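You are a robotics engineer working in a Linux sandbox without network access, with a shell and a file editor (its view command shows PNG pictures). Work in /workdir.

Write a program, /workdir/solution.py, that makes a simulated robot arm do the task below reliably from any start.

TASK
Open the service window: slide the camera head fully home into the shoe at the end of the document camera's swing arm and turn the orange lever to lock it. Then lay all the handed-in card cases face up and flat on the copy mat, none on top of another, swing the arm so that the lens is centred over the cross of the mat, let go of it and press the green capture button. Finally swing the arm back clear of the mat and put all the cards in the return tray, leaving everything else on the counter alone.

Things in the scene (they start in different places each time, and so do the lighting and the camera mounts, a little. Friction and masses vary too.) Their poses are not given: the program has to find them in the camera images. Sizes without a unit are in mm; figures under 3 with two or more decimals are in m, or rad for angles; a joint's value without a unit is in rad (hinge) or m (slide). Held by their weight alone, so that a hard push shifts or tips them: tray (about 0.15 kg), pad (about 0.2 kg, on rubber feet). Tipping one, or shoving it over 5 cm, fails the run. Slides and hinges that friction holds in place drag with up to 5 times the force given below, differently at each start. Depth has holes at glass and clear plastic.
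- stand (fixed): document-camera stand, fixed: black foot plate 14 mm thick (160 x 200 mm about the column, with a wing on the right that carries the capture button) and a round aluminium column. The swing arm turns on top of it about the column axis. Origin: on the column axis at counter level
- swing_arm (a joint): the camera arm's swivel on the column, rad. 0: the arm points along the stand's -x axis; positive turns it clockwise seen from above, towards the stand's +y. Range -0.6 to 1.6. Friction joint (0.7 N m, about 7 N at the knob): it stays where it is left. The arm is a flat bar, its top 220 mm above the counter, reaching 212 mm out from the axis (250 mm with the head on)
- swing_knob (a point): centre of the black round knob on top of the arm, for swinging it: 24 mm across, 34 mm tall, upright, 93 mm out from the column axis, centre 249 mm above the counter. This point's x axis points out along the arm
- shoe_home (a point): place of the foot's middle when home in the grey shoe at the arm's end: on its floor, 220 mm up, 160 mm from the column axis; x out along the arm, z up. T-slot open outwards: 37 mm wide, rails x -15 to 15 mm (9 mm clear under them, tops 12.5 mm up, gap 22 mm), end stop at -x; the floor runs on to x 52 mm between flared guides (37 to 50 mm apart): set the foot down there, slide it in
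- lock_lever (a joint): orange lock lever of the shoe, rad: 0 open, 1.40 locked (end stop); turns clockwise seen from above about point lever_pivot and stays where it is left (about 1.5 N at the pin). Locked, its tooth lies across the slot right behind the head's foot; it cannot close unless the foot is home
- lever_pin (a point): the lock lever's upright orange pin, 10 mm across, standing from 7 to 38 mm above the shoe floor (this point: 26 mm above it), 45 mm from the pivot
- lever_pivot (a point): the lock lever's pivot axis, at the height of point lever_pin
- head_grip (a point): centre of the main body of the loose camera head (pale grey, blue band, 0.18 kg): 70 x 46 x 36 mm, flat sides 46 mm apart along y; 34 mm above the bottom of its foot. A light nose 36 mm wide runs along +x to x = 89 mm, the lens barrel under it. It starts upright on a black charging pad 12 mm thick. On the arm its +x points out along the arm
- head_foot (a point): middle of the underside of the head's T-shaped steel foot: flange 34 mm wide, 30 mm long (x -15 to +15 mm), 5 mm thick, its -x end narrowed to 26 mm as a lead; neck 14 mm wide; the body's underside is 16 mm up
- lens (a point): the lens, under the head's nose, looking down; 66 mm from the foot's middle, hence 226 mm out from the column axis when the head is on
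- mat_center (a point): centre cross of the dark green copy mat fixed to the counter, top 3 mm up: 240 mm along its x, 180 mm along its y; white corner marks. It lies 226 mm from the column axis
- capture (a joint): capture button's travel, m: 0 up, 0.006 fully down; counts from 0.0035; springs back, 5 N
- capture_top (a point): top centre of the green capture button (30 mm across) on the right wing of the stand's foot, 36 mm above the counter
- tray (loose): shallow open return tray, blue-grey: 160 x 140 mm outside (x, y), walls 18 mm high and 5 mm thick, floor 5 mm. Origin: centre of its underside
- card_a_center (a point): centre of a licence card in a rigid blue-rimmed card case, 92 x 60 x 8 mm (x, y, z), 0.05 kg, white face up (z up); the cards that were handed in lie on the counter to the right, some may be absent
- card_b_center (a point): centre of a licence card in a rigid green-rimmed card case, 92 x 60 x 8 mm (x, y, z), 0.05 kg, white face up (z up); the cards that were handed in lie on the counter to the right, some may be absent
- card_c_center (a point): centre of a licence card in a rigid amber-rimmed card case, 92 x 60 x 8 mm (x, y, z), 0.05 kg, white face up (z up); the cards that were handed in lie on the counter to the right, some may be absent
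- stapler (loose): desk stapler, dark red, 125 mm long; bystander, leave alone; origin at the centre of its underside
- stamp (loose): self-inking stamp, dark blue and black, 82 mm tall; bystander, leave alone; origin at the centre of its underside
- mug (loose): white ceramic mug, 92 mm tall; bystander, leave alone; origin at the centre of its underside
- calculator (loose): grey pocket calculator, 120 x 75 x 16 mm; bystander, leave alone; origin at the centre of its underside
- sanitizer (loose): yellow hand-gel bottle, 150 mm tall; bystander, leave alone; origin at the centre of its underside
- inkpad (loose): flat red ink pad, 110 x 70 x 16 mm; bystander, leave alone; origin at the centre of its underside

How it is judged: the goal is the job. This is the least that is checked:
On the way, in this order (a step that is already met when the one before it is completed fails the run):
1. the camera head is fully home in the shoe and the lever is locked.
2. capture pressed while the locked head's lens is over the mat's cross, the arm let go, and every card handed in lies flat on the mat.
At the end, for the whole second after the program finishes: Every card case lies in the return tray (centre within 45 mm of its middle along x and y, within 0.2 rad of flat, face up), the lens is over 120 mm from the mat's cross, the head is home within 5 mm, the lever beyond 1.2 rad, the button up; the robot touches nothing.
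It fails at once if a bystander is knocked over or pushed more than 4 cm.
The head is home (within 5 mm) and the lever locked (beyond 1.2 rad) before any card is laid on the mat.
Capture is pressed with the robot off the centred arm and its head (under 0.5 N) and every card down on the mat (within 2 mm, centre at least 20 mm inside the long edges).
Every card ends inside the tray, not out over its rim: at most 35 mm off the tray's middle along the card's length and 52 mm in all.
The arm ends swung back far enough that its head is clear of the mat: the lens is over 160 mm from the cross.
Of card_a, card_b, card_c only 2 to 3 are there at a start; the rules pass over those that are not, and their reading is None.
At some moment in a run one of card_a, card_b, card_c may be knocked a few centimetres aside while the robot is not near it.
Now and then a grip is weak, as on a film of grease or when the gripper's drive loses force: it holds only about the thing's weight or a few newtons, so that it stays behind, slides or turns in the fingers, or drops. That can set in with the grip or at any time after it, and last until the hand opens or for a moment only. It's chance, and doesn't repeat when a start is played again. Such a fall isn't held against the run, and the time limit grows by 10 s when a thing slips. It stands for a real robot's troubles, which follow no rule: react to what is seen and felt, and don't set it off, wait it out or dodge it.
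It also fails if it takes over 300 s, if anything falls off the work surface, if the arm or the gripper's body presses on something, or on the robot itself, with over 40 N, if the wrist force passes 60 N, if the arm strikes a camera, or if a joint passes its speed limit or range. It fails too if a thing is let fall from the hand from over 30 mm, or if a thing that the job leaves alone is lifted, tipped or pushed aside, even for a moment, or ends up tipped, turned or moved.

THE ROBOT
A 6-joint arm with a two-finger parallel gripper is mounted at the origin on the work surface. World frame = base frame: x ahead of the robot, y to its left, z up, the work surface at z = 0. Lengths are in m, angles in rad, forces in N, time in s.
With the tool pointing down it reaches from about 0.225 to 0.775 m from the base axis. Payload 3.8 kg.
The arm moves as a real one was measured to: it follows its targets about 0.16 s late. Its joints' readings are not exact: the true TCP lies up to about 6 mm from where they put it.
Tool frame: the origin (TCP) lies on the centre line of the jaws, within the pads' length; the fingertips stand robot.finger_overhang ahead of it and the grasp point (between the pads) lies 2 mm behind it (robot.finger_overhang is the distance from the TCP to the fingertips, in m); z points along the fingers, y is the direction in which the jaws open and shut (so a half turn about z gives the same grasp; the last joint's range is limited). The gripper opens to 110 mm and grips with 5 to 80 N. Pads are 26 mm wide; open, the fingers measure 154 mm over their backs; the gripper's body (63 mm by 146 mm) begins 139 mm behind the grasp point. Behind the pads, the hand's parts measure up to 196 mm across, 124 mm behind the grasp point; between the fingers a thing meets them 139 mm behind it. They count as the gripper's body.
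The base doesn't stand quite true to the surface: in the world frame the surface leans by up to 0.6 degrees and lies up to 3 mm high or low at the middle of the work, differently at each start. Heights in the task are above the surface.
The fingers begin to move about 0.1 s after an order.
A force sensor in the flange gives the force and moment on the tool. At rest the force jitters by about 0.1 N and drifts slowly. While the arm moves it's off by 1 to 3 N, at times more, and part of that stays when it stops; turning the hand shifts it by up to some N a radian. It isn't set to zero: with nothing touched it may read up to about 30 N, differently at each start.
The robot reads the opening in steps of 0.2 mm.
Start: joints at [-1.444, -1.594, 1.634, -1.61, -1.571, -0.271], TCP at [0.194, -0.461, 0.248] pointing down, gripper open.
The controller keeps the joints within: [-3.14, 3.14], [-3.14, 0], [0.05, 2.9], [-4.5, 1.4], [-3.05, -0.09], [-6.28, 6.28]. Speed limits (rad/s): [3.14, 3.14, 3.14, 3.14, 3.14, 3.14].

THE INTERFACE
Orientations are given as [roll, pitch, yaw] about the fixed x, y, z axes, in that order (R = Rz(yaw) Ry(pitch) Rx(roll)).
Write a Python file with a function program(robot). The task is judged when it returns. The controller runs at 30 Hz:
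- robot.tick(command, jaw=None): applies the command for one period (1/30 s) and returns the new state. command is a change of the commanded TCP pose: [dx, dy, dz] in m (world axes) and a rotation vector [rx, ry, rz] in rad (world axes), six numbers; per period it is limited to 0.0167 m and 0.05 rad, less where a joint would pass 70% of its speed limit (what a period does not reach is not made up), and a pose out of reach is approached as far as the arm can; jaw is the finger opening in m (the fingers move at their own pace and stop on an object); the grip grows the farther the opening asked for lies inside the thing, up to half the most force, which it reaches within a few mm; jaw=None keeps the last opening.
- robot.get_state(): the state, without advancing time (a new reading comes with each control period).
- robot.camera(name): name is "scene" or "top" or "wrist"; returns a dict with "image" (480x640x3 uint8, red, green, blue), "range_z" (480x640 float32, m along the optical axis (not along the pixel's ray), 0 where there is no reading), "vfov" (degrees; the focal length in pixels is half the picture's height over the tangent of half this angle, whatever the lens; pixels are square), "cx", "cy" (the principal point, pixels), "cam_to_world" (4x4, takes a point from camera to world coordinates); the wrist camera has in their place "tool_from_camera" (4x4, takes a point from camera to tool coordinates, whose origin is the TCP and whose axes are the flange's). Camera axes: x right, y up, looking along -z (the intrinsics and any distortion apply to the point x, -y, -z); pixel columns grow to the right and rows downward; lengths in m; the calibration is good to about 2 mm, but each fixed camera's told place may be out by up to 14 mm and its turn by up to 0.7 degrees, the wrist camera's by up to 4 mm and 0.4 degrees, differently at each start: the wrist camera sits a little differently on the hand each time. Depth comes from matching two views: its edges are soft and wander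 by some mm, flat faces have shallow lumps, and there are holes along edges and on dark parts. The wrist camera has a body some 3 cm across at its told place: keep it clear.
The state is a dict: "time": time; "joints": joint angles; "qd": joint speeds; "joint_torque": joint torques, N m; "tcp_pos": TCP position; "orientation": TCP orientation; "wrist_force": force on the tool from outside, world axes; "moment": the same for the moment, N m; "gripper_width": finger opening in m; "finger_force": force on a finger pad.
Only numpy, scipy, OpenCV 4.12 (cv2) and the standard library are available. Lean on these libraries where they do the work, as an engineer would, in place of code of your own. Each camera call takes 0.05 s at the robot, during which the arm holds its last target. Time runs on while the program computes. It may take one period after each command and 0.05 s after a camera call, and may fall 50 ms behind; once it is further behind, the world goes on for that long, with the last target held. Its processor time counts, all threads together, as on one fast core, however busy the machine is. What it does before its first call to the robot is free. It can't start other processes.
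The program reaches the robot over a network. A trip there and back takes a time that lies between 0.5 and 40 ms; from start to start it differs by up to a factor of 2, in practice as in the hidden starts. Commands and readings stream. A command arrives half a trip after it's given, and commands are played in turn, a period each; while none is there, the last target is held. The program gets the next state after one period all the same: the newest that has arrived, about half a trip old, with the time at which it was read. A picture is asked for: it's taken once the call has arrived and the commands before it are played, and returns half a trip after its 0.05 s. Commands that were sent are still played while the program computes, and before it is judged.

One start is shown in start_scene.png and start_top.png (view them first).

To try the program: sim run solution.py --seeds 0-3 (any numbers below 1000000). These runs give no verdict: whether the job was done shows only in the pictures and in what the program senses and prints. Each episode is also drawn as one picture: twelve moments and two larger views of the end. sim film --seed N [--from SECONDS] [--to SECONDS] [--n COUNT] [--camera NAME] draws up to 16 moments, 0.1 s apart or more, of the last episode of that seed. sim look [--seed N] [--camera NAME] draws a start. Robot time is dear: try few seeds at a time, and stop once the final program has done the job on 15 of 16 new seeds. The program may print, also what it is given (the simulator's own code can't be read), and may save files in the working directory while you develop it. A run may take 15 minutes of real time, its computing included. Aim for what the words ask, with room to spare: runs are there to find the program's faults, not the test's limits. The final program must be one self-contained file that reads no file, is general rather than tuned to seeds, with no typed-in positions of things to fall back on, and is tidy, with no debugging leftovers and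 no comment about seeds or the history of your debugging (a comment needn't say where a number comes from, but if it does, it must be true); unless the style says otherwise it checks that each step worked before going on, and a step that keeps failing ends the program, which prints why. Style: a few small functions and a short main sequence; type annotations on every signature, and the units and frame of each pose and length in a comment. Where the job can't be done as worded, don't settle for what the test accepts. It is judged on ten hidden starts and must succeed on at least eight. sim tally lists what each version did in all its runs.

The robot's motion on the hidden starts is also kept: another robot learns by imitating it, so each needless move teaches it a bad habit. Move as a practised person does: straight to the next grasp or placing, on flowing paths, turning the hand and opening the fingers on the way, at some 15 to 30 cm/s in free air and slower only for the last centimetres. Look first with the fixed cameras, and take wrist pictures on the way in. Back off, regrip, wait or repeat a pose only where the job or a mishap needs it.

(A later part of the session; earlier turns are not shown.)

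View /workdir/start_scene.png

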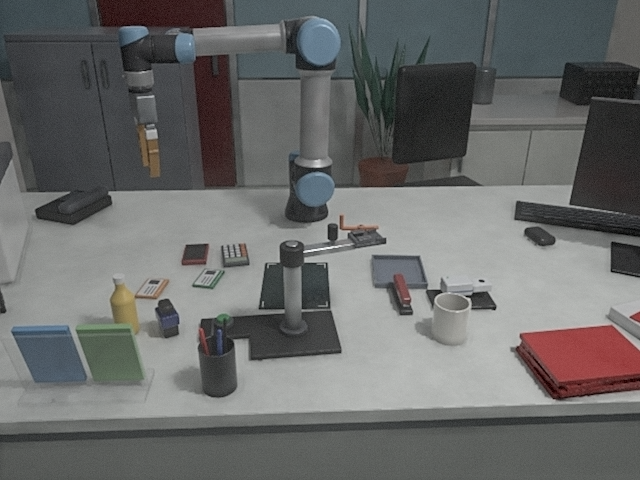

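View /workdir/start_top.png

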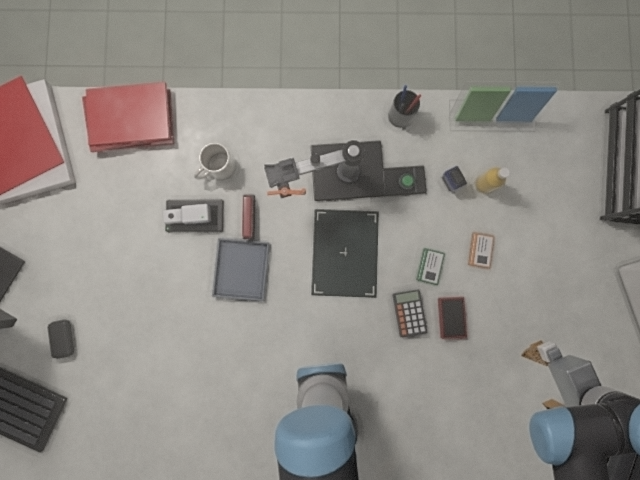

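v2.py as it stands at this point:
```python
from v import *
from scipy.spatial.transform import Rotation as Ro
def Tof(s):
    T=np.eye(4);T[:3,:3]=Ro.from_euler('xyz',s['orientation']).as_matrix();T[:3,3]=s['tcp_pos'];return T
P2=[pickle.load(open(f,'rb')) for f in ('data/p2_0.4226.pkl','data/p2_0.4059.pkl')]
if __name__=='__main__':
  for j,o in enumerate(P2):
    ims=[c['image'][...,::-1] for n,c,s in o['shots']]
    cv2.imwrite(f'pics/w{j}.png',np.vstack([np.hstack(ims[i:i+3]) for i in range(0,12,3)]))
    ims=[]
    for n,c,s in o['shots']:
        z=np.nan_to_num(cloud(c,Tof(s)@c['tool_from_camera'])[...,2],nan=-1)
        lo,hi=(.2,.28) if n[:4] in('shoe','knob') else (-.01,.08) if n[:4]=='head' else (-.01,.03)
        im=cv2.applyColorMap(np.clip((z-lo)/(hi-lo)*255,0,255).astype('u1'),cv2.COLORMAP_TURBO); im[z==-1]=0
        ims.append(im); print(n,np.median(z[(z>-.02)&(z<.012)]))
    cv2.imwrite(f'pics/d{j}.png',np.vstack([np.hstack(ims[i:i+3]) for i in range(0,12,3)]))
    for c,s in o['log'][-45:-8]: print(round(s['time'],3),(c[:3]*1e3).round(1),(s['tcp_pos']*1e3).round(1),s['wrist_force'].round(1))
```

```bash
cd /workdir; cat > solution.py <<'E'
"""Open the service window: mount and lock the camera head, copy the cards, return them.

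Units are m, rad, N and s. A Pose is a 4x4 transform into the world (base) frame unless its
comment names another frame. Every frame has z up, and its origin and x axis are:
  hand  the TCP; x along the tool's x, so that the jaws shut along y
  arm   the column axis at the height of the shoe's floor; x out along the swing arm
  head  the middle of the underside of the foot; x along the nose
  card  the middle of the face; x along the length
  mat, tray, button  the middle, on the counter (button: on its top); x along the length
"""
from collections import deque
from dataclasses import dataclass, field
from itertools import product
from typing import Any, Callable, Iterator

import cv2
import numpy as np
from scipy.optimize import least_squares
from scipy.spatial.transform import Rotation

Array = np.ndarray
Pose = np.ndarray
Box = tuple[float, float, float, float]  # centre x, half length, half width, corner radius (m)

RATE = 30                                # control periods per second
FAST, BRISK, SLOW, CREEP = 0.28, 0.15, 0.06, 0.008  # m/s
TURN = 1.1                               # rad/s
BUMP = 22.0                              # N at the wrist that ends any free move
TRIES = 4

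ARM_TOP, KNOB_TOP, HEAD_TOP = 0.220, 0.046, 0.052  # m: over the counter, the arm, the foot
KNOB_X, HOME_X, LENS_X = 0.093, 0.160, 0.066       # m along x: arm, arm and head frame
PIVOT = np.array([0.180, 0.045])         # m, the lever's pivot in the arm frame
PIN_RADIUS = 0.045                       # m from the pivot
PIN_OPEN, LEVER_TRAVEL = 2.77, 1.40      # rad: the open pin's bearing in the arm frame; to locked
HEAD_WIDTH, KNOB_WIDTH = 0.046, 0.024    # m
CARD, MAT, TRAY = (0.092, 0.060), (0.240, 0.180), (0.160, 0.140)  # m, length and width
CARD_THICK, MAT_THICK, TRAY_FLOOR = 0.008, 0.003, 0.005           # m
RIM_HUES = {"blue": (200, 250), "green": (100, 175), "amber": (15, 45)}  # degrees
SLOTS = ((0.0, 0.037), (-0.064, -0.037), (0.064, -0.037))  # m, mat frame; staggered for the fingers
OVER_ARM = 0.305                         # m, TCP height at which the fingertips clear arm and head
HAND_RADIUS = 0.125                      # m, kept between a low hand's axis and the swing arm
FLIP = np.diag([1.0, -1.0, -1.0, 1.0])   # the tool frame in the hand frame


class Mishap(Exception):
    """A step did not work out; it may be tried again."""


def require(condition: bool, why: str) -> None:
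    if not condition:
        raise Mishap(why)


# ---------------------------------------------------------------- geometry

def pose(x: float = 0, y: float = 0, z: float = 0,
         yaw: float = 0, pitch: float = 0, roll: float = 0) -> Pose:
    result = np.eye(4)
    result[:3, :3] = Rotation.from_euler("ZYX", [yaw, pitch, roll]).as_matrix()
    result[:3, 3] = x, y, z
    return result


def yaw_of(frame: Pose) -> float:
    return float(np.arctan2(frame[1, 0], frame[0, 0]))


def tilt_of(frame: Pose) -> float:
    return float(np.arccos(min(frame[2, 2], 1.0)))


def wrap(angle: float, period: float = 2 * np.pi) -> float:
    return (angle + period / 2) % period - period / 2


def relative(frame: Pose, other: Pose) -> Pose:
    """`other` in the coordinates of `frame`."""
    return np.linalg.inv(frame) @ other


def local(frame: Pose, points: Array) -> Array:
    """World points in the coordinates of `frame`."""
    return (points - frame[:3, 3].astype(points.dtype)) @ frame[:3, :3].astype(points.dtype)


def apart(a: Pose, b: Pose) -> float:
    """Level distance (m) between two origins."""
    return float(np.linalg.norm(a[:2, 3] - b[:2, 3]))


def raised(frame: Pose, height: float) -> Pose:
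    return pose(z=height) @ frame


def facing(frame: Pose, yaw: float) -> Pose:
    """`frame` or its half turn, whichever points nearer to the world heading `yaw`."""
    return frame if np.cos(yaw_of(frame) - yaw) >= 0 else frame @ pose(yaw=np.pi)


def thin(points: Array, count: int) -> Array:
    return points[np.linspace(0, len(points) - 1, min(count, len(points))).astype(int)]


def fit_plane(points: Array, tolerance: float) -> Pose:
    """A frame on the plane that holds most of the points to within `tolerance` (m)."""
    require(len(points) > 30, "too few depth readings on a surface")
    points = thin(points, 700).astype(float)
    a, b, c = points[np.random.default_rng(0).integers(len(points), size=(3, 80))]
    normals = np.cross(b - a, c - a)
    normals /= np.linalg.norm(normals, axis=1, keepdims=True) + 1e-12
    near = abs(points @ normals.T - (a * normals).sum(1)) < tolerance
    on = near[:, np.argmax(near.sum(0) * (abs(normals[:, 2]) > 0.6))]
    for _ in range(3):
        centre = points[on].mean(0)
        normal = np.linalg.eigh(np.cov(points[on].T))[1][:, 0]
        on = abs((points - centre) @ normal) < tolerance
    normal *= np.sign(normal[2])
    return pose(*centre, pitch=np.arctan2(normal[0], normal[2]), roll=-np.arcsin(normal[1]))


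def onto(plane: Pose, frame: Pose, height: float = 0.0) -> Pose:
    """`frame` laid parallel to `plane`, `height` (m) above it."""
    inside = relative(plane, frame)
    return plane @ pose(*inside[:2, 3], height, yaw_of(inside))


def outside(xy: Array, box: Box) -> Array:
    """Distance (m) of points from a rounded box centred on the x axis; 0 inside it."""
    excess = abs(xy - (box[0], 0)) - np.subtract(box[1:3], box[3])
    return np.maximum(np.linalg.norm(np.maximum(excess, 0), axis=1) - box[3], 0)


def fit_boxes(guess: Pose, parts: list[tuple[Array, Box]], reach: float) -> Pose:
    """Slide and turn `guess` in its plane until each part's world points fill its box.

    Points farther than `reach` (m) from their box belong to something else.
    """
    clouds = []
    for points, box in parts:
        xy = local(guess, points)[:, :2].astype(float)
        gap = outside(xy, (box[0], box[1] - 0.006, box[2] - 0.006, 0.0))
        clouds.append((thin(xy[(gap > 0) & (outside(xy, box) < reach)], 500), box))
    require(sum(len(xy) for xy, _ in clouds) > 30, "too few points to fit a shape")

    def overflow(p: Array) -> Array:
        turn = np.array([[np.cos(p[2]), -np.sin(p[2])], [np.sin(p[2]), np.cos(p[2])]])
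        return np.concatenate([outside((xy - p[:2]) @ turn, box) for xy, box in clouds]) * 1000

    x, y, yaw = least_squares(overflow, np.zeros(3), loss="soft_l1", x_scale=(0.01, 0.01, 0.2),
                              ftol=1e-4, max_nfev=25).x
    return guess @ pose(x, y, yaw=yaw)


# ---------------------------------------------------------------- seeing

class View:
    """A picture as world points, heights over the counter, and colours relative to the counter."""

    def __init__(self, shot: dict, camera: Pose, noise: float, jaw: float | None = None) -> None:
        """`noise` (m) is the depth's scatter; `jaw` (m) is given for the wrist camera."""
        self.noise = noise
        self.points = unproject(shot, camera)
        if jaw is not None:
            self.points[fingers(shot, jaw)] = np.nan
        sample, colours = self.points[::6, ::6], shot["image"][::6, ::6]
        low = abs(sample[..., 2]) < 0.04
        require(low.sum() > 100, "the counter is not in view")
        grey = colours.mean(2)
        counter = low & (grey > 0.7 * np.percentile(grey[low], 85))
        self.ground = fit_plane(sample[counter], noise)
        self.height = local(self.ground, self.points)[..., 2]
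        white = np.median(colours[counter], axis=0).astype(np.float32)
        self.hue, self.saturation, self.value = cv2.split(
            cv2.cvtColor(shot["image"] / white, cv2.COLOR_RGB2HSV))
        self.chroma = self.saturation * self.value

    def tinted(self, hues: tuple[float, float], chroma: float) -> Array:
        return (self.hue > hues[0]) & (self.hue < hues[1]) & (self.chroma > chroma)

    def between(self, low: float, high: float) -> Array:
        return (self.height > low) & (self.height < high)

    def blobs(self, mask: Array) -> Iterator[tuple[Pose, Array, Array]]:
        """Each connected patch's bounding rectangle (pose; length and width) and world points."""
        closed = cv2.morphologyEx(mask.astype(np.uint8), cv2.MORPH_CLOSE, np.ones((3, 3), np.uint8))
        _, labels, stats, _ = cv2.connectedComponentsWithStats(closed)
        for label in np.flatnonzero(stats[1:, cv2.CC_STAT_AREA] > 40) + 1:
            u, v, width, height = stats[label, :4]
            window = np.s_[v:v + height, u:u + width]
            points = self.points[window][(labels[window] == label) & mask[window]]
            flat = local(self.ground, points)
            centre, size, angle = cv2.minAreaRect(flat[:, :2] * 1000)
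            yaw = np.radians(angle + 90 * (size[1] > size[0]))
            frame = self.ground @ pose(*np.divide(centre, 1000), np.median(flat[:, 2]), yaw)
            yield facing(frame, 0.0), np.sort(size)[::-1] / 1000, points

    def find(self, mask: Array, size: tuple[float, float], tolerance: float,
             name: str) -> tuple[Pose, Array]:
        """The patch whose length and width best match `size` (m): its pose and world points."""
        fits = [(abs(extent - size).max(), frame, points)
                for frame, extent, points in self.blobs(mask)]
        require(any(fit[0] < tolerance for fit in fits), f"the {name} is not to be seen")
        return min(fits, key=lambda fit: fit[0])[1:]


def unproject(shot: dict, camera: Pose) -> Array:
    """Each pixel's point in the frame that `camera` is given in; NaN where there is no depth."""
    depth = np.where(shot["range_z"] > 0, shot["range_z"], np.float32(np.nan))
    rows, columns = depth.shape
    focal = rows / 2 / np.tan(np.radians(shot["vfov"]) / 2)
    right = ((np.arange(columns) - shot["cx"]) / focal).astype(np.float32)
    up = ((shot["cy"] - np.arange(rows)) / focal).astype(np.float32)[:, None]
    return cv2.transform(cv2.merge([right * depth, up * depth, -depth]), camera[:3])


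def fingers(shot: dict, jaw: float) -> Array:
    """The pixels of a wrist picture that show the hand, with their blurred edges."""
    x, y, z = cv2.split(unproject(shot, shot["tool_from_camera"]))
    hand = (z < -0.09) & (x > -0.04) | (z < 0.004) & (abs(x) < 0.02) & (abs(y) > jaw / 2 + 0.004)
    return cv2.dilate(hand.astype(np.uint8), np.ones((7, 7), np.uint8)) > 0


def calibrate_wrist(shot: dict, jaw: float) -> Pose:
    """The wrist camera in the hand frame, shifted so that it sees the open fingers where they are."""
    x, y, z = unproject(shot, shot["tool_from_camera"]).reshape(-1, 3).T  # tool frame
    inner = (abs(abs(y) - jaw / 2) < 0.006) & (abs(x - 0.002) < 0.006) & (abs(z + 0.04) < 0.03)
    dy = (np.median(y[inner & (y > 0)]) + np.median(y[inner & (y < 0)])) / 2
    depth_in_finger = abs(y - dy) - jaw / 2
    flank = (abs(depth_in_finger - 0.012) < 0.008) & (x < 0) & (abs(z + 0.065) < 0.035)
    dx = np.median(x[flank]) + 0.0118    # the flank that faces the camera is at x = -11.8 mm
    root = (abs(depth_in_finger - 0.006) < 0.003) & (abs(x - dx) < 0.005) & (abs(z + 0.106) < 0.009)
    dz = np.median(z[root]) + 0.1063     # the step at the finger's root is at z = -106.3 mm
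    require(np.linalg.norm([dx, dy, dz]) < 0.009, "the wrist camera does not see the fingers")
    return FLIP @ pose(-dx, -dy, -dz) @ shot["tool_from_camera"]


def find_mat(view: View) -> Pose:
    mask = view.tinted((110, 200), 0.018) & (view.value < 0.7) & view.between(-0.012, 0.015)
    mask = cv2.morphologyEx(mask.astype(np.uint8), cv2.MORPH_OPEN, np.ones((5, 5), np.uint8)) > 0
    return onto(view.ground, view.find(mask, MAT, 0.03, "mat")[0])


def fit_mat(view: View, guess: Pose) -> Pose:
    mask = (view.value < 0.7) & view.between(0.0012, 0.006)
    parts = [(view.points[::2, ::2][mask[::2, ::2]], (0, MAT[0] / 2 - 0.002, MAT[1] / 2 - 0.002, 0))]
    return fit_boxes(fit_boxes(onto(view.ground, guess), parts, 0.03), parts, 0.005)


def find_tray(view: View) -> Pose:
    mask = view.tinted((200, 250), 0.07) & view.between(-0.012, 0.035)
    return onto(view.ground, view.find(mask, TRAY, 0.025, "tray")[0])


def find_button(view: View) -> Pose:
    mask = view.tinted((100, 175), 0.13) & view.between(0.02, 0.05)
    return view.find(mask, (0.03, 0.03), 0.012, "capture button")[0]


def find_cards(view: View) -> dict[str, Pose]:
    """The cards that are wholly in view, by the colour of their rims."""
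    cards = {}
    for name, hues in RIM_HUES.items():
        mask = view.tinted(hues, 0.1) & view.between(-0.01, 0.045)
        sharp = view.noise < 0.002
        try:
            card, rim = view.find(mask & (view.saturation > 0.33) if sharp else mask,
                                  CARD, 0.009 if sharp else 0.016, "card")
            cards[name] = fit_card(view, card) if sharp else onto(view.ground, card, CARD_THICK)
        except Mishap:
            continue
    return cards


def fit_card(view: View, guess: Pose) -> Pose:
    points = view.points[::2, ::2][view.between(0.003, 0.06)[::2, ::2]]
    face = fit_plane(points[outside(local(guess, points)[:, :2], (0, 0.04, 0.024, 0)) == 0], 0.0012)
    top = points[abs(local(face, points)[:, 2]) < 0.002]
    return fit_boxes(onto(face, guess), [(top, (0, CARD[0] / 2 - 0.002, CARD[1] / 2 - 0.002, 0))], 0.005)


def find_head(view: View) -> Pose:
    """The loose head, upright on its pad or on the counter; the dark dot marks its nose."""
    tall = view.between(0.034, 0.08) & (view.chroma < 0.25)
    frame, _ = view.find(tall, (0.124, HEAD_WIDTH), 0.025, "camera head")
    xy = local(frame, view.points[tall])[:, :2]
    strip = (abs(xy[:, 1]) < 0.008) & (abs(abs(xy[:, 0]) - 0.04) < 0.01)
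    shade = view.value[tall]
    if shade[strip & (xy[:, 0] < 0)].mean() < shade[strip & (xy[:, 0] > 0)].mean():
        frame = frame @ pose(yaw=np.pi)
    return frame @ pose(-0.027, 0, 0.006 - HEAD_TOP)


def fit_head(view: View, guess: Pose, reach: float = 0.03) -> Pose:
    """Refine the head's pose from the tops of its body and of its nose, 9 mm lower."""
    level = (guess @ pose(z=HEAD_TOP))[2, 3]
    points = view.points[(view.chroma < 0.2) & (abs(view.points[..., 2] - level) < 0.045)]
    near = local(guess, points)
    body = (outside(near[:, :2], (0, 0.03, 0.02, 0)) < reach / 2) & (near[:, 2] > HEAD_TOP - 0.025)
    top = fit_plane(points[body], 0.001)
    drop = -local(top, points)[:, 2]
    parts = [(points[abs(drop) < 0.0025], (0, 0.033, 0.021, 0.002)),
             (points[abs(drop - 0.009) < 0.002], (0.06, 0.027, 0.016, 0.002))]
    parts[1] = (parts[1][0][local(guess, parts[1][0])[:, 0] > 0.04 + reach / 2], parts[1][1])
    head = fit_boxes(fit_boxes(onto(top, guess @ pose(z=HEAD_TOP)), parts, reach), parts, 0.005)
    body_xy = local(head, parts[0][0])[:, :2]
    body_xy = body_xy[outside(body_xy, parts[0][1]) < 0.005]
    require(len(body_xy) > 200 and abs(np.ptp(body_xy[:, 1]) - HEAD_WIDTH) < 0.008,
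            "the camera head is not upright where it was expected")
    return head @ pose(z=-HEAD_TOP)


def find_arm(view: View, mat: Pose) -> Pose:
    """The swing arm: the long thing at its height near the mat, pointing to its orange lever."""
    high = view.between(ARM_TOP - 0.025, ARM_TOP + 0.06)
    high &= np.linalg.norm(view.points[..., :2] - mat[:2, 3], axis=2) < 0.38
    orange = view.tinted((10, 35), 0.15)
    points = max((blob[2] for blob in view.blobs(high & ~orange)), key=len, default=None)
    require(points is not None and (high & orange).any(), "the swing arm is not to be seen")
    centre = points.mean(0)
    axis = np.linalg.eigh(np.cov(points[:, :2].T))[1][:, 1]
    axis *= np.sign(axis @ (np.median(view.points[high & orange], axis=0) - centre)[:2])
    frame = onto(view.ground, pose(*centre, np.arctan2(axis[1], axis[0])), ARM_TOP)
    frame = frame @ pose(np.percentile(local(frame, points)[:, 0], 1) + 0.024)
    x = local(frame, points)[:, 0]
    return fit_boxes(frame, [(points[x < 0.015], (0, 0.024, 0.024, 0.024)),
                             (points[abs(x - 0.08) < 0.04], (0.08, 0.06, 0.008, 0)),
                             (points[x > 0.14], (0.175, 0.034, 0.02, 0))], 0.012)


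def fit_arm(view: View, guess: Pose) -> Pose:
    """Refine the arm's pose from its knob, bar, hub and (unless the head hides them) rails."""
    grey = view.between(ARM_TOP - 0.01, ARM_TOP + 0.06) & (view.chroma < 0.15)
    points, dark = view.points[grey], view.value[grey] < 0.6
    frame = onto(view.ground, guess, ARM_TOP)
    near = local(frame, points)
    knob = points[dark & (abs(near[:, 2] - KNOB_TOP) < 0.004)
                  & (outside(near[:, :2], (KNOB_X - 0.01, 0.03, 0.035, 0.03)) == 0)]
    require(len(knob) > 50, "the swing knob is not to be seen")
    frame = frame @ pose(*np.median(local(frame, knob), axis=0)[:2] - (KNOB_X, 0))
    x, y, z = local(frame, points).T
    bar = (abs(z) < 0.005) & (x > 0.035) & (x < 0.13) & (abs(y) < 0.025)
    require(bar.sum() > 100, "the swing arm is not to be seen")
    floor = float(np.median(z[bar]))
    ledge = abs(z - floor - 0.0125) < 0.002
    parts = [(knob, (KNOB_X, 0.01, 0.01, 0.01)),
             (points[bar & (abs(z - floor) < 0.002)], (0.085, 0.08, 0.0115, 0)),
             (points[ledge & (x < 0.04)], (0, 0.025, 0.025, 0.025)),
             (points[ledge & (abs(x - HOME_X) < 0.012)], (HOME_X, 0.03, 0.0215, 0))]
    return fit_boxes(frame @ pose(z=floor), parts, 0.008)


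def lever_angle(view: View, arm: Pose) -> float:
    """The lever's turn (rad, 0 open) from the bearing of its handle about the pivot."""
    orange = view.tinted((10, 35), 0.15) & view.between(ARM_TOP, ARM_TOP + 0.045)
    x, y = (local(arm, view.points[orange])[:, :2] - PIVOT).T
    turn = wrap(PIN_OPEN - np.arctan2(y, x))
    handle = (abs(np.hypot(x, y) - 0.036) < 0.013) & (abs(turn - LEVER_TRAVEL / 2) < 1.1)
    require(handle.sum() > 20, "the lock lever is not to be seen")
    return float(np.median(turn[handle]))


# ---------------------------------------------------------------- moving

class Hand:
    """Streams straight legs through a smoothing window, which rounds their corners and ends.

    Targets are kept as (x, y, z, yaw, pitch, roll) of the hand frame in the world.
    """
    WINDOW = np.hanning(14)[1:-1] / np.hanning(14).sum()

    def __init__(self, robot: Any) -> None:
        self.robot = robot
        self.state = robot.get_state()
        self.tip = robot.finger_overhang   # m from the TCP to the fingertips
        self.sent = self.measured()
        self.recent = deque([self.coordinates(self.sent, 0.0)] * len(self.WINDOW), len(self.WINDOW))
        self.forces = deque([self.state["wrist_force"]], 4)
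        self.jaw = self.state["gripper_width"]
        self.holding: float | None = None  # m, the width of what is gripped
        self.camera = calibrate_wrist(robot.camera("wrist"), self.jaw)

    @staticmethod
    def coordinates(frame: Pose, near_yaw: float) -> Array:
        yaw, pitch, roll = Rotation.from_matrix(frame[:3, :3]).as_euler("ZYX")
        return np.array([*frame[:3, 3], near_yaw + wrap(yaw - near_yaw), pitch, roll])

    def measured(self) -> Pose:
        return pose(*self.state["tcp_pos"], *self.state["orientation"][::-1]) @ FLIP

    def goal(self) -> Pose:
        return pose(*self.recent[-1])

    def force(self) -> Array:
        """The smoothed wrist force (N, world axes), bias included."""
        return np.mean(self.forces, axis=0)

    def step(self, target: Array) -> None:
        self.recent.append(target)
        command = pose(*self.WINDOW @ np.array(self.recent))
        turn = Rotation.from_matrix(command[:3, :3] @ self.sent[:3, :3].T).as_rotvec()
        self.state = self.robot.tick([*(command - self.sent)[:3, 3], *turn], self.jaw)
        self.sent = command
        self.forces.append(self.state["wrist_force"])

    def halt(self) -> None:
        """Drop what is left of the path and stay where the arm is."""
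        here = self.coordinates(self.measured(), self.recent[-1][3])
        here[3:] = self.coordinates(self.sent, here[3])[3:]
        shift = here[:3] - self.sent[:3, 3]
        periods = int(np.linalg.norm(shift) / 0.008) + 1
        for left in range(periods - 1, -1, -1):
            target = here - np.r_[shift, 0, 0, 0] * left / periods
            self.recent.extend([target] * len(self.WINDOW))
            self.step(target)

    def move(self, *legs: tuple[Pose, float], rest: int = 0, touch: float | None = None,
             limit: float = BUMP, soft: tuple[int, int, int] = (0, 0, 0)) -> bool:
        """Follow legs of (hand pose, m/s), then hold the last for `rest` periods.

        Stops and returns True when a force of `touch` (N) opposes the last leg. Gives way to
        side forces along the `soft` axes of the hand. A force over `limit` (N) is a mishap.
        """
        path = [self.recent[-1]]
        for frame, speed in legs:
            start, end = path[-1], self.coordinates(frame, path[-1][3])
            seconds = max(np.linalg.norm((end - start)[:3]) / speed, abs(end - start)[3:].max() / TURN)
            path += list(np.linspace(start, end, int(np.ceil(seconds * RATE)) + 1)[1:])
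        heading = (path[-1] - path[max(len(path) - 2, 0)])[:3]
        heading /= np.linalg.norm(heading) + 1e-12
        zero, given = self.force(), np.zeros(6)
        for target in path[1:] + [path[-1]] * rest:
            self.step(target + given)
            felt = self.state["wrist_force"] - zero
            if touch is not None and -felt @ heading > touch:
                self.halt()
                return True
            slipped = self.holding is not None and abs(self.state["gripper_width"] - self.holding) > 0.005
            if slipped or np.linalg.norm(felt) > limit:
                self.halt()
                raise Mishap("the grip slipped" if slipped else "the hand ran into something")
            side = (self.force() - zero) @ self.sent[:3, :3] * soft
            given[:3] += self.sent[:3, :3] @ (side - np.clip(side, -3, 3)) * 6e-6
        return False

    def grip(self, width: float, name: str) -> None:
        """Close on a thing `width` (m) across while the arm comes to rest, and check the hold."""
        self.jaw = width - 0.012
        firm = 0
        for _ in range(RATE):
            self.step(self.recent[-1])
            firm += self.state["finger_force"] > 15
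            if firm >= 2:
                break
        require(firm >= 2 and abs(self.state["gripper_width"] - width) < 0.005,
                f"no firm grip on the {name}")
        self.holding = width

    def release(self, jaw: float) -> None:
        """Open to `jaw` (m) and wait until the fingers are off."""
        self.holding, self.jaw = None, jaw
        start = self.state["gripper_width"]
        for _ in range(RATE // 2):
            self.step(self.recent[-1])
            if self.state["gripper_width"] > min(start + 0.004, jaw - 0.001):
                break

    def look(self) -> tuple[View, Pose]:
        """A wrist view, and the hand's pose when it was taken."""
        before = self.coordinates(self.measured(), self.recent[-1][3])
        shot = self.robot.camera("wrist")
        self.state = self.robot.get_state()
        hand = pose(*(before + self.coordinates(self.measured(), before[3])) / 2)
        shot = {**shot, "tool_from_camera": FLIP @ self.camera}
        return View(shot, hand @ self.camera, 0.0012, self.state["gripper_width"]), hand


@dataclass
class Scene:
    """Where things were last seen (world poses)."""
    mat: Pose
    tray: Pose
    button: Pose
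    arm: Pose
    head: Pose
    cards: dict[str, Pose]
    top_mat: Pose                                         # the mat as the top camera places it
    top_fix: Pose = field(default_factory=pose)           # corrects the top camera's told pose


def top_view(robot: Any, fix: Pose) -> View:
    shot = robot.camera("top")
    return View(shot, fix @ shot["cam_to_world"], 0.005)


def survey(robot: Any) -> Scene:
    """Find everything roughly with the top camera."""
    view = top_view(robot, pose())
    view = level(view)
    mat, cards = find_mat(view), find_cards(view)
    require(len(cards) >= 2, "fewer than two cards are to be seen")
    return Scene(mat, find_tray(view), find_button(view), find_arm(view, mat), find_head(view),
                 cards, mat)


def level(view: View) -> View:
    """Take a fixed camera's height error out, the counter being at z = 0."""
    view.points[..., 2] = view.height
    view.ground = pose()
    return view


def see_mat(scene: Scene, view: View) -> None:
    """Update the mat from a wrist view, and with it what only the top camera has seen."""
    scene.mat = fit_mat(view, scene.mat)
    fix = pose(*(scene.mat - scene.top_mat)[:2, 3])
    shift = fix @ np.linalg.inv(scene.top_fix)
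    scene.tray, scene.button, scene.top_fix = shift @ scene.tray, shift @ scene.button, fix


def check_cards(hand: Hand, scene: Scene) -> None:
    """Update from the top camera the cards that are no longer where they were."""
    for name, card in find_cards(level(top_view(hand.robot, scene.top_fix))).items():
        if name not in scene.cards or apart(card, scene.cards[name]) > 0.012:
            scene.cards[name] = card


def route(start: Pose, goal: Pose, arm: Pose) -> list[tuple[Pose, float]]:
    """Fast legs from `start` to `goal`, bending over or around the swing arm where it is in the way."""
    a = Hand.coordinates(start, 0.0)
    b = Hand.coordinates(goal, a[3])
    line = np.linspace(a, b, 41)
    outline = [(0, 0), (KNOB_X, 0), (HOME_X, 0), (0.23, 0), (0.19, 0.09)]  # m, arm frame
    offsets = line[:, None, :2] - (np.array(outline) @ arm[:2, :2].T + arm[:2, 3])
    gaps = np.linalg.norm(offsets, axis=2)
    near = np.flatnonzero(gaps.min(1) < HAND_RADIUS)
    over = np.array([a[2], b[2]]) > OVER_ARM - 0.02
    if len(near) == 0 or over.all():
        return [(goal, FAST)]
    if over.any():
        via = line[near[-1] if over[0] else near[0]].copy()
        via[2] = OVER_ARM
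    else:
        i, j = np.unravel_index(gaps.argmin(), gaps.shape)
        if i in (0, len(line) - 1):
            return [(goal, FAST)]
        via = line[i].copy()
        via[:2] += offsets[i, j] * ((HAND_RADIUS + 0.01) / gaps[i, j] - 1)
    return [(pose(*via), FAST), (goal, FAST)]


def approach(hand: Hand, scene: Scene, above: Pose, jaw: float | None = None,
             lift: float = 0.0) -> tuple[View, Pose]:
    """Rise by `lift` (m), travel to `above` setting the jaws on the way, and look while easing in."""
    if lift:
        hand.move((raised(hand.goal(), lift), BRISK))
    if jaw is not None:
        hand.jaw = jaw
    hand.move(*route(hand.goal(), raised(above, 0.02), scene.arm), (above, SLOW))
    return hand.look()


def descend(hand: Hand, target: Pose, rest: int) -> None:
    """Come down on `target`, slowly for the last 2 cm."""
    hand.move((raised(target, 0.02), BRISK), (target, SLOW), rest=rest)


def clearance(hand: Hand, height: float) -> float:
    """How far (m) the hand has to rise for its fingertips to be at the world `height` (m)."""
    return max(height + hand.tip - hand.goal()[2, 3], 0.0)


# ---------------------------------------------------------------- the head and its lever

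def head_in_shoe(scene: Scene) -> Pose:
    """The head in the frame of the shoe's home."""
    return relative(scene.arm @ pose(HOME_X), scene.head)


def is_home(scene: Scene) -> bool:
    head = head_in_shoe(scene)
    return np.linalg.norm(head[:3, 3]) < 0.004 and tilt_of(head) < 0.08


def pick_head(hand: Hand, scene: Scene, attempt: int) -> Pose:
    """Grip the head low on its flat sides; returns the head in the hand frame."""
    if attempt:
        hand.release(0.08)
    lift = clearance(hand, scene.head[2, 3] + HEAD_TOP + 0.02) if attempt else 0.0
    view, _ = approach(hand, scene, scene.head @ pose(0.02, 0, 0.125), 0.08, lift)
    try:
        scene.head = fit_head(view, scene.head)
    except Mishap:
        scene.head = fit_head(view, find_head(view))
    require(tilt_of(scene.head) < 0.3, "the camera head has fallen over")
    grasp = pose(0.004, 0, 0.02 + hand.tip)  # the hand in the head frame
    hand.jaw = HEAD_WIDTH + 0.018
    hand.move((scene.head @ pose(z=0.04) @ grasp, BRISK), (scene.head @ grasp, 0.09), rest=8)
    hand.grip(HEAD_WIDTH, "camera head")
    return np.linalg.inv(grasp)


def carry_head(hand: Hand, scene: Scene, held: Pose) -> Pose:
    """Set the foot down between the guides; returns the head in the hand frame as seen there."""
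    hand.move((raised(hand.goal(), 0.04), BRISK))
    before = scene.arm @ pose(HOME_X + 0.06, 0, 0.035) @ np.linalg.inv(held)
    hand.move(*route(hand.goal(), before @ pose(0.025, 0, 0.005), scene.arm), (before, 0.08), rest=4)
    view, frame = hand.look()
    scene.arm = fit_arm(view, scene.arm)
    held = relative(frame, fit_head(view, frame @ held, 0.015))
    landing = scene.arm @ pose(HOME_X + 0.037, 0, 0.0015) @ np.linalg.inv(held)
    hand.move((raised(landing, 0.014), 0.1), (landing, 0.04), rest=4)
    return held


def mount_head(hand: Hand, scene: Scene, attempt: int) -> None:
    held = pick_head(hand, scene, attempt)
    if np.linalg.norm(head_in_shoe(scene)[:3, 3]) > 0.05:
        held = carry_head(hand, scene, held)
    home = scene.arm @ pose(HOME_X, 0, 0.0015) @ np.linalg.inv(held)
    hand.move((home @ pose(0.005), 0.04), (home @ pose(-0.004), CREEP), rest=12, touch=5, soft=(0, 1, 1))
    scene.head = hand.measured() @ held
    hand.release(HEAD_WIDTH + 0.016)
    hand.move((raised(hand.goal(), 0.03), BRISK), (raised(hand.goal(), 0.05), SLOW))
    view, _ = hand.look()
    scene.arm, scene.head = fit_arm(view, scene.arm), fit_head(view, scene.head, 0.015)
    scene.lever = lever_angle(view, scene.arm)
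    require(is_home(scene), "the head is not home in the shoe")


def at_pin(hand: Hand, arm: Pose, turn: float) -> Pose:
    """The hand round the pin of the lever at `turn` (rad), the jaws across the pin's path."""
    return arm @ pose(*PIVOT, 0.02 + hand.tip, PIN_OPEN - turn - np.pi) @ pose(-PIN_RADIUS)


def lock_lever(hand: Hand, scene: Scene, attempt: int) -> None:
    """Cage the pin between the fingers and lead it round to the stop."""
    start = at_pin(hand, scene.arm, scene.lever)
    hand.jaw = 0.02
    hand.move((raised(start, 0.045), BRISK))
    descend(hand, start, rest=3)
    hand.jaw = 0.012
    turns = np.linspace(scene.lever, LEVER_TRAVEL + 0.04, 16)
    hand.move(*[(at_pin(hand, scene.arm, turn), 0.042 if turn < 1.3 else 0.015) for turn in turns],
              rest=8, limit=35)
    hand.jaw = 0.024
    hand.move((raised(hand.goal(), 0.035), 0.1), (raised(hand.goal(), 0.055), SLOW))
    view, _ = hand.look()
    scene.arm = fit_arm(view, scene.arm)
    scene.lever = lever_angle(view, scene.arm)
    require(scene.lever > LEVER_TRAVEL - 0.12, "the lever did not lock")


# ---------------------------------------------------------------- the cards

def choose_grasp(hand: Hand, view: View, card: Pose) -> tuple[Pose, float, float]:
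    """The grasp with most room for the fingers: hand pose, the width gripped and the opening (m)."""
    x, y, z = local(card, view.points[::2, ::2][view.between(0.004, 0.2)[::2, ::2]]).T
    other = (z > -0.005) & (outside(np.c_[x, y], (0, CARD[0] / 2, CARD[1] / 2, 0)) > 0.003)
    options = []
    for across, slide, play in product((1, 0), (0, 0.02, -0.02), (0.016, 0.009)):
        along, side = (x[other], y[other]) if across else (y[other], x[other])
        slide *= 1 if across else 0.6
        jaw = CARD[across] + play
        back = jaw / 2 + 0.006 + 0.3 * (z[other] + CARD_THICK)  # the fingers thicken upwards
        blocked = ((abs(along - slide) < 0.017) & (abs(side) < back)).sum()
        grasp = card @ (pose(slide) if across else pose(y=slide, yaw=np.pi / 2))
        options.append((max(blocked, 5), grasp, CARD[across], jaw))
    _, grasp, width, jaw = min(options, key=lambda option: option[0])
    return facing(grasp, yaw_of(hand.goal())) @ pose(z=hand.tip - CARD_THICK + 0.002), width, jaw


def pick_card(hand: Hand, scene: Scene, name: str, attempt: int) -> Pose:
    """Grip a card by its edges; returns the card in the hand frame."""
    guess = scene.cards[name]
    above = pose(*guess[:2, 3], guess[2, 3] + 0.075 + 0.04 * attempt, yaw_of(guess)) @ pose(0.015)
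    view, _ = approach(hand, scene, above, CARD[1] + 0.016, clearance(hand, 0.045))
    seen = find_cards(view)
    scene.cards.update(seen)
    require(name in seen, f"the {name} card is not where it was")
    grasp, width, hand.jaw = choose_grasp(hand, view, seen[name])
    descend(hand, grasp, rest=8)
    hand.grip(width, f"{name} card")
    return relative(grasp, seen[name])


def move_card(hand: Hand, scene: Scene, name: str, place: Callable[[], Pose], attempt: int) -> None:
    """Take a card to `place()`, whose z is its face's height over the counter."""
    try:
        held = pick_card(hand, scene, name, attempt)
        scene.cards[name] = hand.goal() @ held
        above = raised(place(), 0.04) @ np.linalg.inv(held)
        view, _ = approach(hand, scene, above, lift=0.04)
        if apart(place(), scene.mat) < MAT[0] / 2:
            see_mat(scene, view)
        scene.cards.update({other: card for other, card in find_cards(view).items() if other != name})
        target = onto(view.ground, place(), place()[2, 3])
        landing = target @ np.linalg.inv(held)
        hand.move((raised(landing, 0.015), 0.12), (raised(landing, 0.0005), 0.04), rest=10, touch=6)
        scene.cards[name] = target
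    except Mishap:
        if hand.holding is not None:
            scene.cards[name] = onto(pose(), hand.measured() @ held, CARD_THICK)
        raise
    finally:
        hand.release(hand.state["gripper_width"] + 0.014)
        check_cards(hand, scene)


def overlap(a: Pose, b: Pose, margin: float) -> bool:
    """Whether two cards, each grown by `margin` (m) all round, cover a common spot."""
    size = tuple(1000 * (side + 2 * margin) for side in CARD)
    rectangles = [(tuple(1000 * card[:2, 3]), size, np.degrees(yaw_of(card))) for card in (a, b)]
    return cv2.rotatedRectangleIntersection(*rectangles)[0] != cv2.INTERSECT_NONE


def on_mat(scene: Scene, name: str) -> bool:
    card = relative(scene.mat, scene.cards[name])
    corners = abs(card[:2, 3]) + abs(card[:2, :2]) @ CARD / 2
    return bool((corners < np.add(MAT, 0.012) / 2).all() and tilt_of(card) < 0.05 and not any(
        overlap(scene.cards[name], below, -0.003) and below[2, 3] < scene.cards[name][2, 3]
        for other, below in scene.cards.items() if other != name))


def in_tray(scene: Scene, name: str) -> bool:
    card = scene.cards[name]
    return apart(card, scene.tray) < 0.027 and tilt_of(card) < 0.12


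def mat_place(scene: Scene, name: str) -> Pose:
    """The first slot on the mat that no other card reaches into, or the least crowded."""
    mat = onto(pose(), scene.mat, MAT_THICK + CARD_THICK)
    others = [card for other, card in scene.cards.items() if other != name]
    slots = [mat @ pose(x, side * y) for side in (1, -1) for x, y in SLOTS]
    return min(slots, key=lambda slot: sum(overlap(slot, card, 0.003) for card in others))


def tray_place(scene: Scene, name: str) -> Pose:
    """The top of the stack in the middle of the tray."""
    stacked = sum(in_tray(scene, other) for other in scene.cards if other != name)
    return onto(pose(), scene.tray, TRAY_FLOOR + (stacked + 1) * CARD_THICK)


def move_cards(hand: Hand, scene: Scene, done: Callable[[Scene, str], bool],
               place: Callable[[Scene, str], Pose]) -> None:
    """Move cards, nearest first, until `done` holds for all of them."""
    for _ in range(3 * len(RIM_HUES)):
        left = [name for name in scene.cards if not done(scene, name)]
        if not left:
            return
        name = min(left, key=lambda name: apart(scene.cards[name], hand.goal()))
        persist(lambda attempt: move_card(hand, scene, name, lambda: place(scene, name), attempt))
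    raise Mishap("the cards do not stay where they are put")


# ---------------------------------------------------------------- the swing arm and the button

def bearing(scene: Scene, frame: Pose) -> float:
    """The direction (rad, arm frame) of an origin from the column axis."""
    x, y = relative(scene.arm, frame)[:2, 3]
    return float(np.arctan2(y, x))


def lens_error(scene: Scene) -> float:
    """The anticlockwise swing (rad) that takes the lens over the cross."""
    return wrap(bearing(scene, scene.mat) - bearing(scene, scene.head @ pose(LENS_X)))


def see_arm(scene: Scene, view: View) -> None:
    """Update the arm and its mounted head from a wrist view."""
    scene.arm = fit_arm(view, scene.arm)
    scene.head = fit_head(view, scene.arm @ pose(HOME_X), 0.01)


def swing(hand: Hand, scene: Scene, offset: float, tolerance: float, attempt: int) -> None:
    """Swing the arm by its knob until the lens is `offset` (rad) clockwise of the cross."""
    at_knob = pose(KNOB_X, 0, KNOB_TOP - 0.026 + hand.tip, np.pi)  # the hand in the arm frame
    view, _ = approach(hand, scene, raised(scene.arm @ at_knob, 0.05), KNOB_WIDTH + 0.022,
                       clearance(hand, 0.045))
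    see_arm(scene, view)
    if offset == 0 and attempt == 0:
        see_mat(scene, view)
    descend(hand, scene.arm @ at_knob, rest=6)
    hand.grip(KNOB_WIDTH, "knob")
    start, angle = scene.arm, lens_error(scene) - offset
    try:
        turns = np.linspace(0, angle, 17)[1:]
        hand.move(*[(start @ pose(yaw=turn) @ at_knob, 0.075 if abs(angle - turn) > 0.01 else 0.03)
                    for turn in turns], rest=12, limit=52, soft=(1, 0, 0))
    finally:
        scene.arm = start @ pose(yaw=yaw_of(relative(start @ at_knob, hand.measured())))
        hand.release(KNOB_WIDTH + 0.016)
        hand.move((raised(hand.goal(), 0.03), BRISK), (raised(hand.goal(), 0.05), SLOW))
    see_arm(scene, hand.look()[0])
    require(abs(lens_error(scene) - offset) < tolerance, "the arm did not swing to its place")


def press_capture(hand: Hand, scene: Scene, attempt: int) -> bool:
    """Press the button, unless a card has left the mat meanwhile; returns whether it was pressed."""
    above = pose(*scene.button[:2, 3], 0.11, yaw_of(scene.mat)) @ pose(0.015)
    view, _ = approach(hand, scene, above, 0.0, clearance(hand, 0.06))
    check_cards(hand, scene)
    if not all(on_mat(scene, name) for name in scene.cards):
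        return False
    scene.button = find_button(view)
    top = pose(*scene.button[:3, 3], yaw_of(above)) @ pose(z=hand.tip)
    hand.move((raised(top, 0.012), BRISK), (raised(top, 0.002), 0.04))
    zero = hand.force()
    hand.move((raised(top, -0.0055), 0.02), rest=14, touch=14)
    pushed, travel = (hand.force() - zero)[2], top[2, 3] - hand.measured()[2, 3]
    require(pushed > 2 and travel > 0.004, "the capture button did not go down")
    return True


# ---------------------------------------------------------------- the job

def persist(step: Callable[[int], Any]) -> Any:
    """Run `step(attempt)` until it works; its last mishap ends the job."""
    for attempt in range(TRIES - 1):
        try:
            return step(attempt)
        except Mishap as mishap:
            print(f"Trying again: {mishap}")
    return step(TRIES - 1)


def program(robot: Any) -> None:
    try:
        hand = Hand(robot)
        scene = persist(lambda attempt: survey(robot))
        persist(lambda attempt: mount_head(hand, scene, attempt))
        persist(lambda attempt: lock_lever(hand, scene, attempt))
        parked = min(bearing(scene, scene.mat), 1.3)  # rad clockwise of the cross
        for _ in range(TRIES):
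            move_cards(hand, scene, on_mat, mat_place)
            persist(lambda attempt: swing(hand, scene, 0.0, 0.02, attempt))
            captured = persist(lambda attempt: press_capture(hand, scene, attempt))
            persist(lambda attempt: swing(hand, scene, parked, 0.12, attempt))
            if captured:
                break
        require(captured, "the cards do not stay on the mat")
        move_cards(hand, scene, in_tray, tray_place)
        hand.move((raised(hand.goal(), 0.08), BRISK), rest=15)
        print("Done: the cards are copied and in the tray.")
    except Mishap as mishap:
        print(f"Stopped: {mishap}")
E
cat > t1.py <<'E'
from v2 import *
import solution as S, time
np.set_printoptions(suppress=True,precision=3,linewidth=200)
def f(T): return np.r_[T[:3,3]*1e3,S.yaw_of(T),S.tilt_of(T)].round(3)
class R:
    def __init__(s,c): s.c=c
    def camera(s,n): return s.c
if __name__=='__main__':
  for d in D:
    t=time.process_time()
    try: sc=S.survey(R(d['top']))
    except S.Mishap as e: print('FAIL',e); continue
    print(round(time.process_time()-t,3),'mat',f(sc.mat),'tray',f(sc.tray),'btn',f(sc.button),'\n arm',f(sc.arm),'head',f(sc.head),'col-mat',S.apart(sc.arm,sc.mat),S.bearing(sc,sc.mat),{k:f(v)[[0,1,3]] for k,v in sc.cards.items()})
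  for o,d in zip(P2,(D[3],D[0])):
    sc=S.survey(R(o['top']));cam=S.calibrate_wrist(d['wrist'],.1104)
    print('top arm',f(sc.arm),'head',f(sc.head),'mat',f(sc.mat))
    for n,c,s in o['shots'][:10]:
        t=time.process_time()
        v=S.View({**c,'tool_from_camera':S.FLIP@cam},Tof(s)@S.FLIP@cam,.0012,s['gripper_width']);t1=time.process_time()
        out=[]
        try:
            if n[:4] in('card','mat'): out+=[(k,f(x)) for k,x in S.find_cards(v).items()]
            if n[:4] in('mat','shoe'): out.append(('mat',f(S.fit_mat(v,sc.mat))))
            if n[:4]=='head': out+=[f(S.fit_head(v,sc.head)),f(S.find_head(v))]
            if n[:4] in('shoe','knob'):
                a=S.fit_arm(v,sc.arm);out.append(f(a));out.append(S.lever_angle(v,a))
        except S.Mishap as e: out.append(e)
        print(n,round(t1-t,3),round(time.process_time()-t1,3),*out)
E
OMP_NUM_THREADS=1 OPENBLAS_NUM_THREADS=1 python3 t1.py
```

```text
FAIL fewer than two cards are to be seen
FAIL fewer than two cards are to be seen
0.071 mat [460.216 -41.322   0.     -0.086   0.   ] tray [427.455 258.665   0.     -0.197   0.   ] btn [ 647.682 -221.818   32.949   -0.775    0.   ] 
 arm [683.183 -58.438 220.      1.863   0.   ] head [574.826 357.018  10.246   1.5     0.   ] col-mat 0.22362241015769985 1.202046918506834 {'blue': array([ 500.41 , -426.096,    0.294]), 'amber': array([ 459.95 , -301.89 ,    0.103])}
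FAIL fewer than two cards are to be seen
FAIL fewer than two cards are to be seen
FAIL the mat is not to be seen
FAIL fewer than two cards are to be seen
FAIL fewer than two cards are to be seen
Traceback (most recent call last):
  File "/workdir/t1.py", line 15, in <module>
    sc=S.survey(R(o['top']));cam=S.calibrate_wrist(d['wrist'],.1104)
  File "/workdir/solution.py", line 501, in survey
    require(len(cards) >= 2, "fewer than two cards are to be seen")
    ~~~~~~~^^^^^^^^^^^^^^^^^^^^^^^^^^^^^^^^^^^^^^^^^^^^^^^^^^^^^^^^
  File "/workdir/solution.py", line 52, in require
    raise Mishap(why)
solution.Mishap: fewer than two cards are to be seen
```

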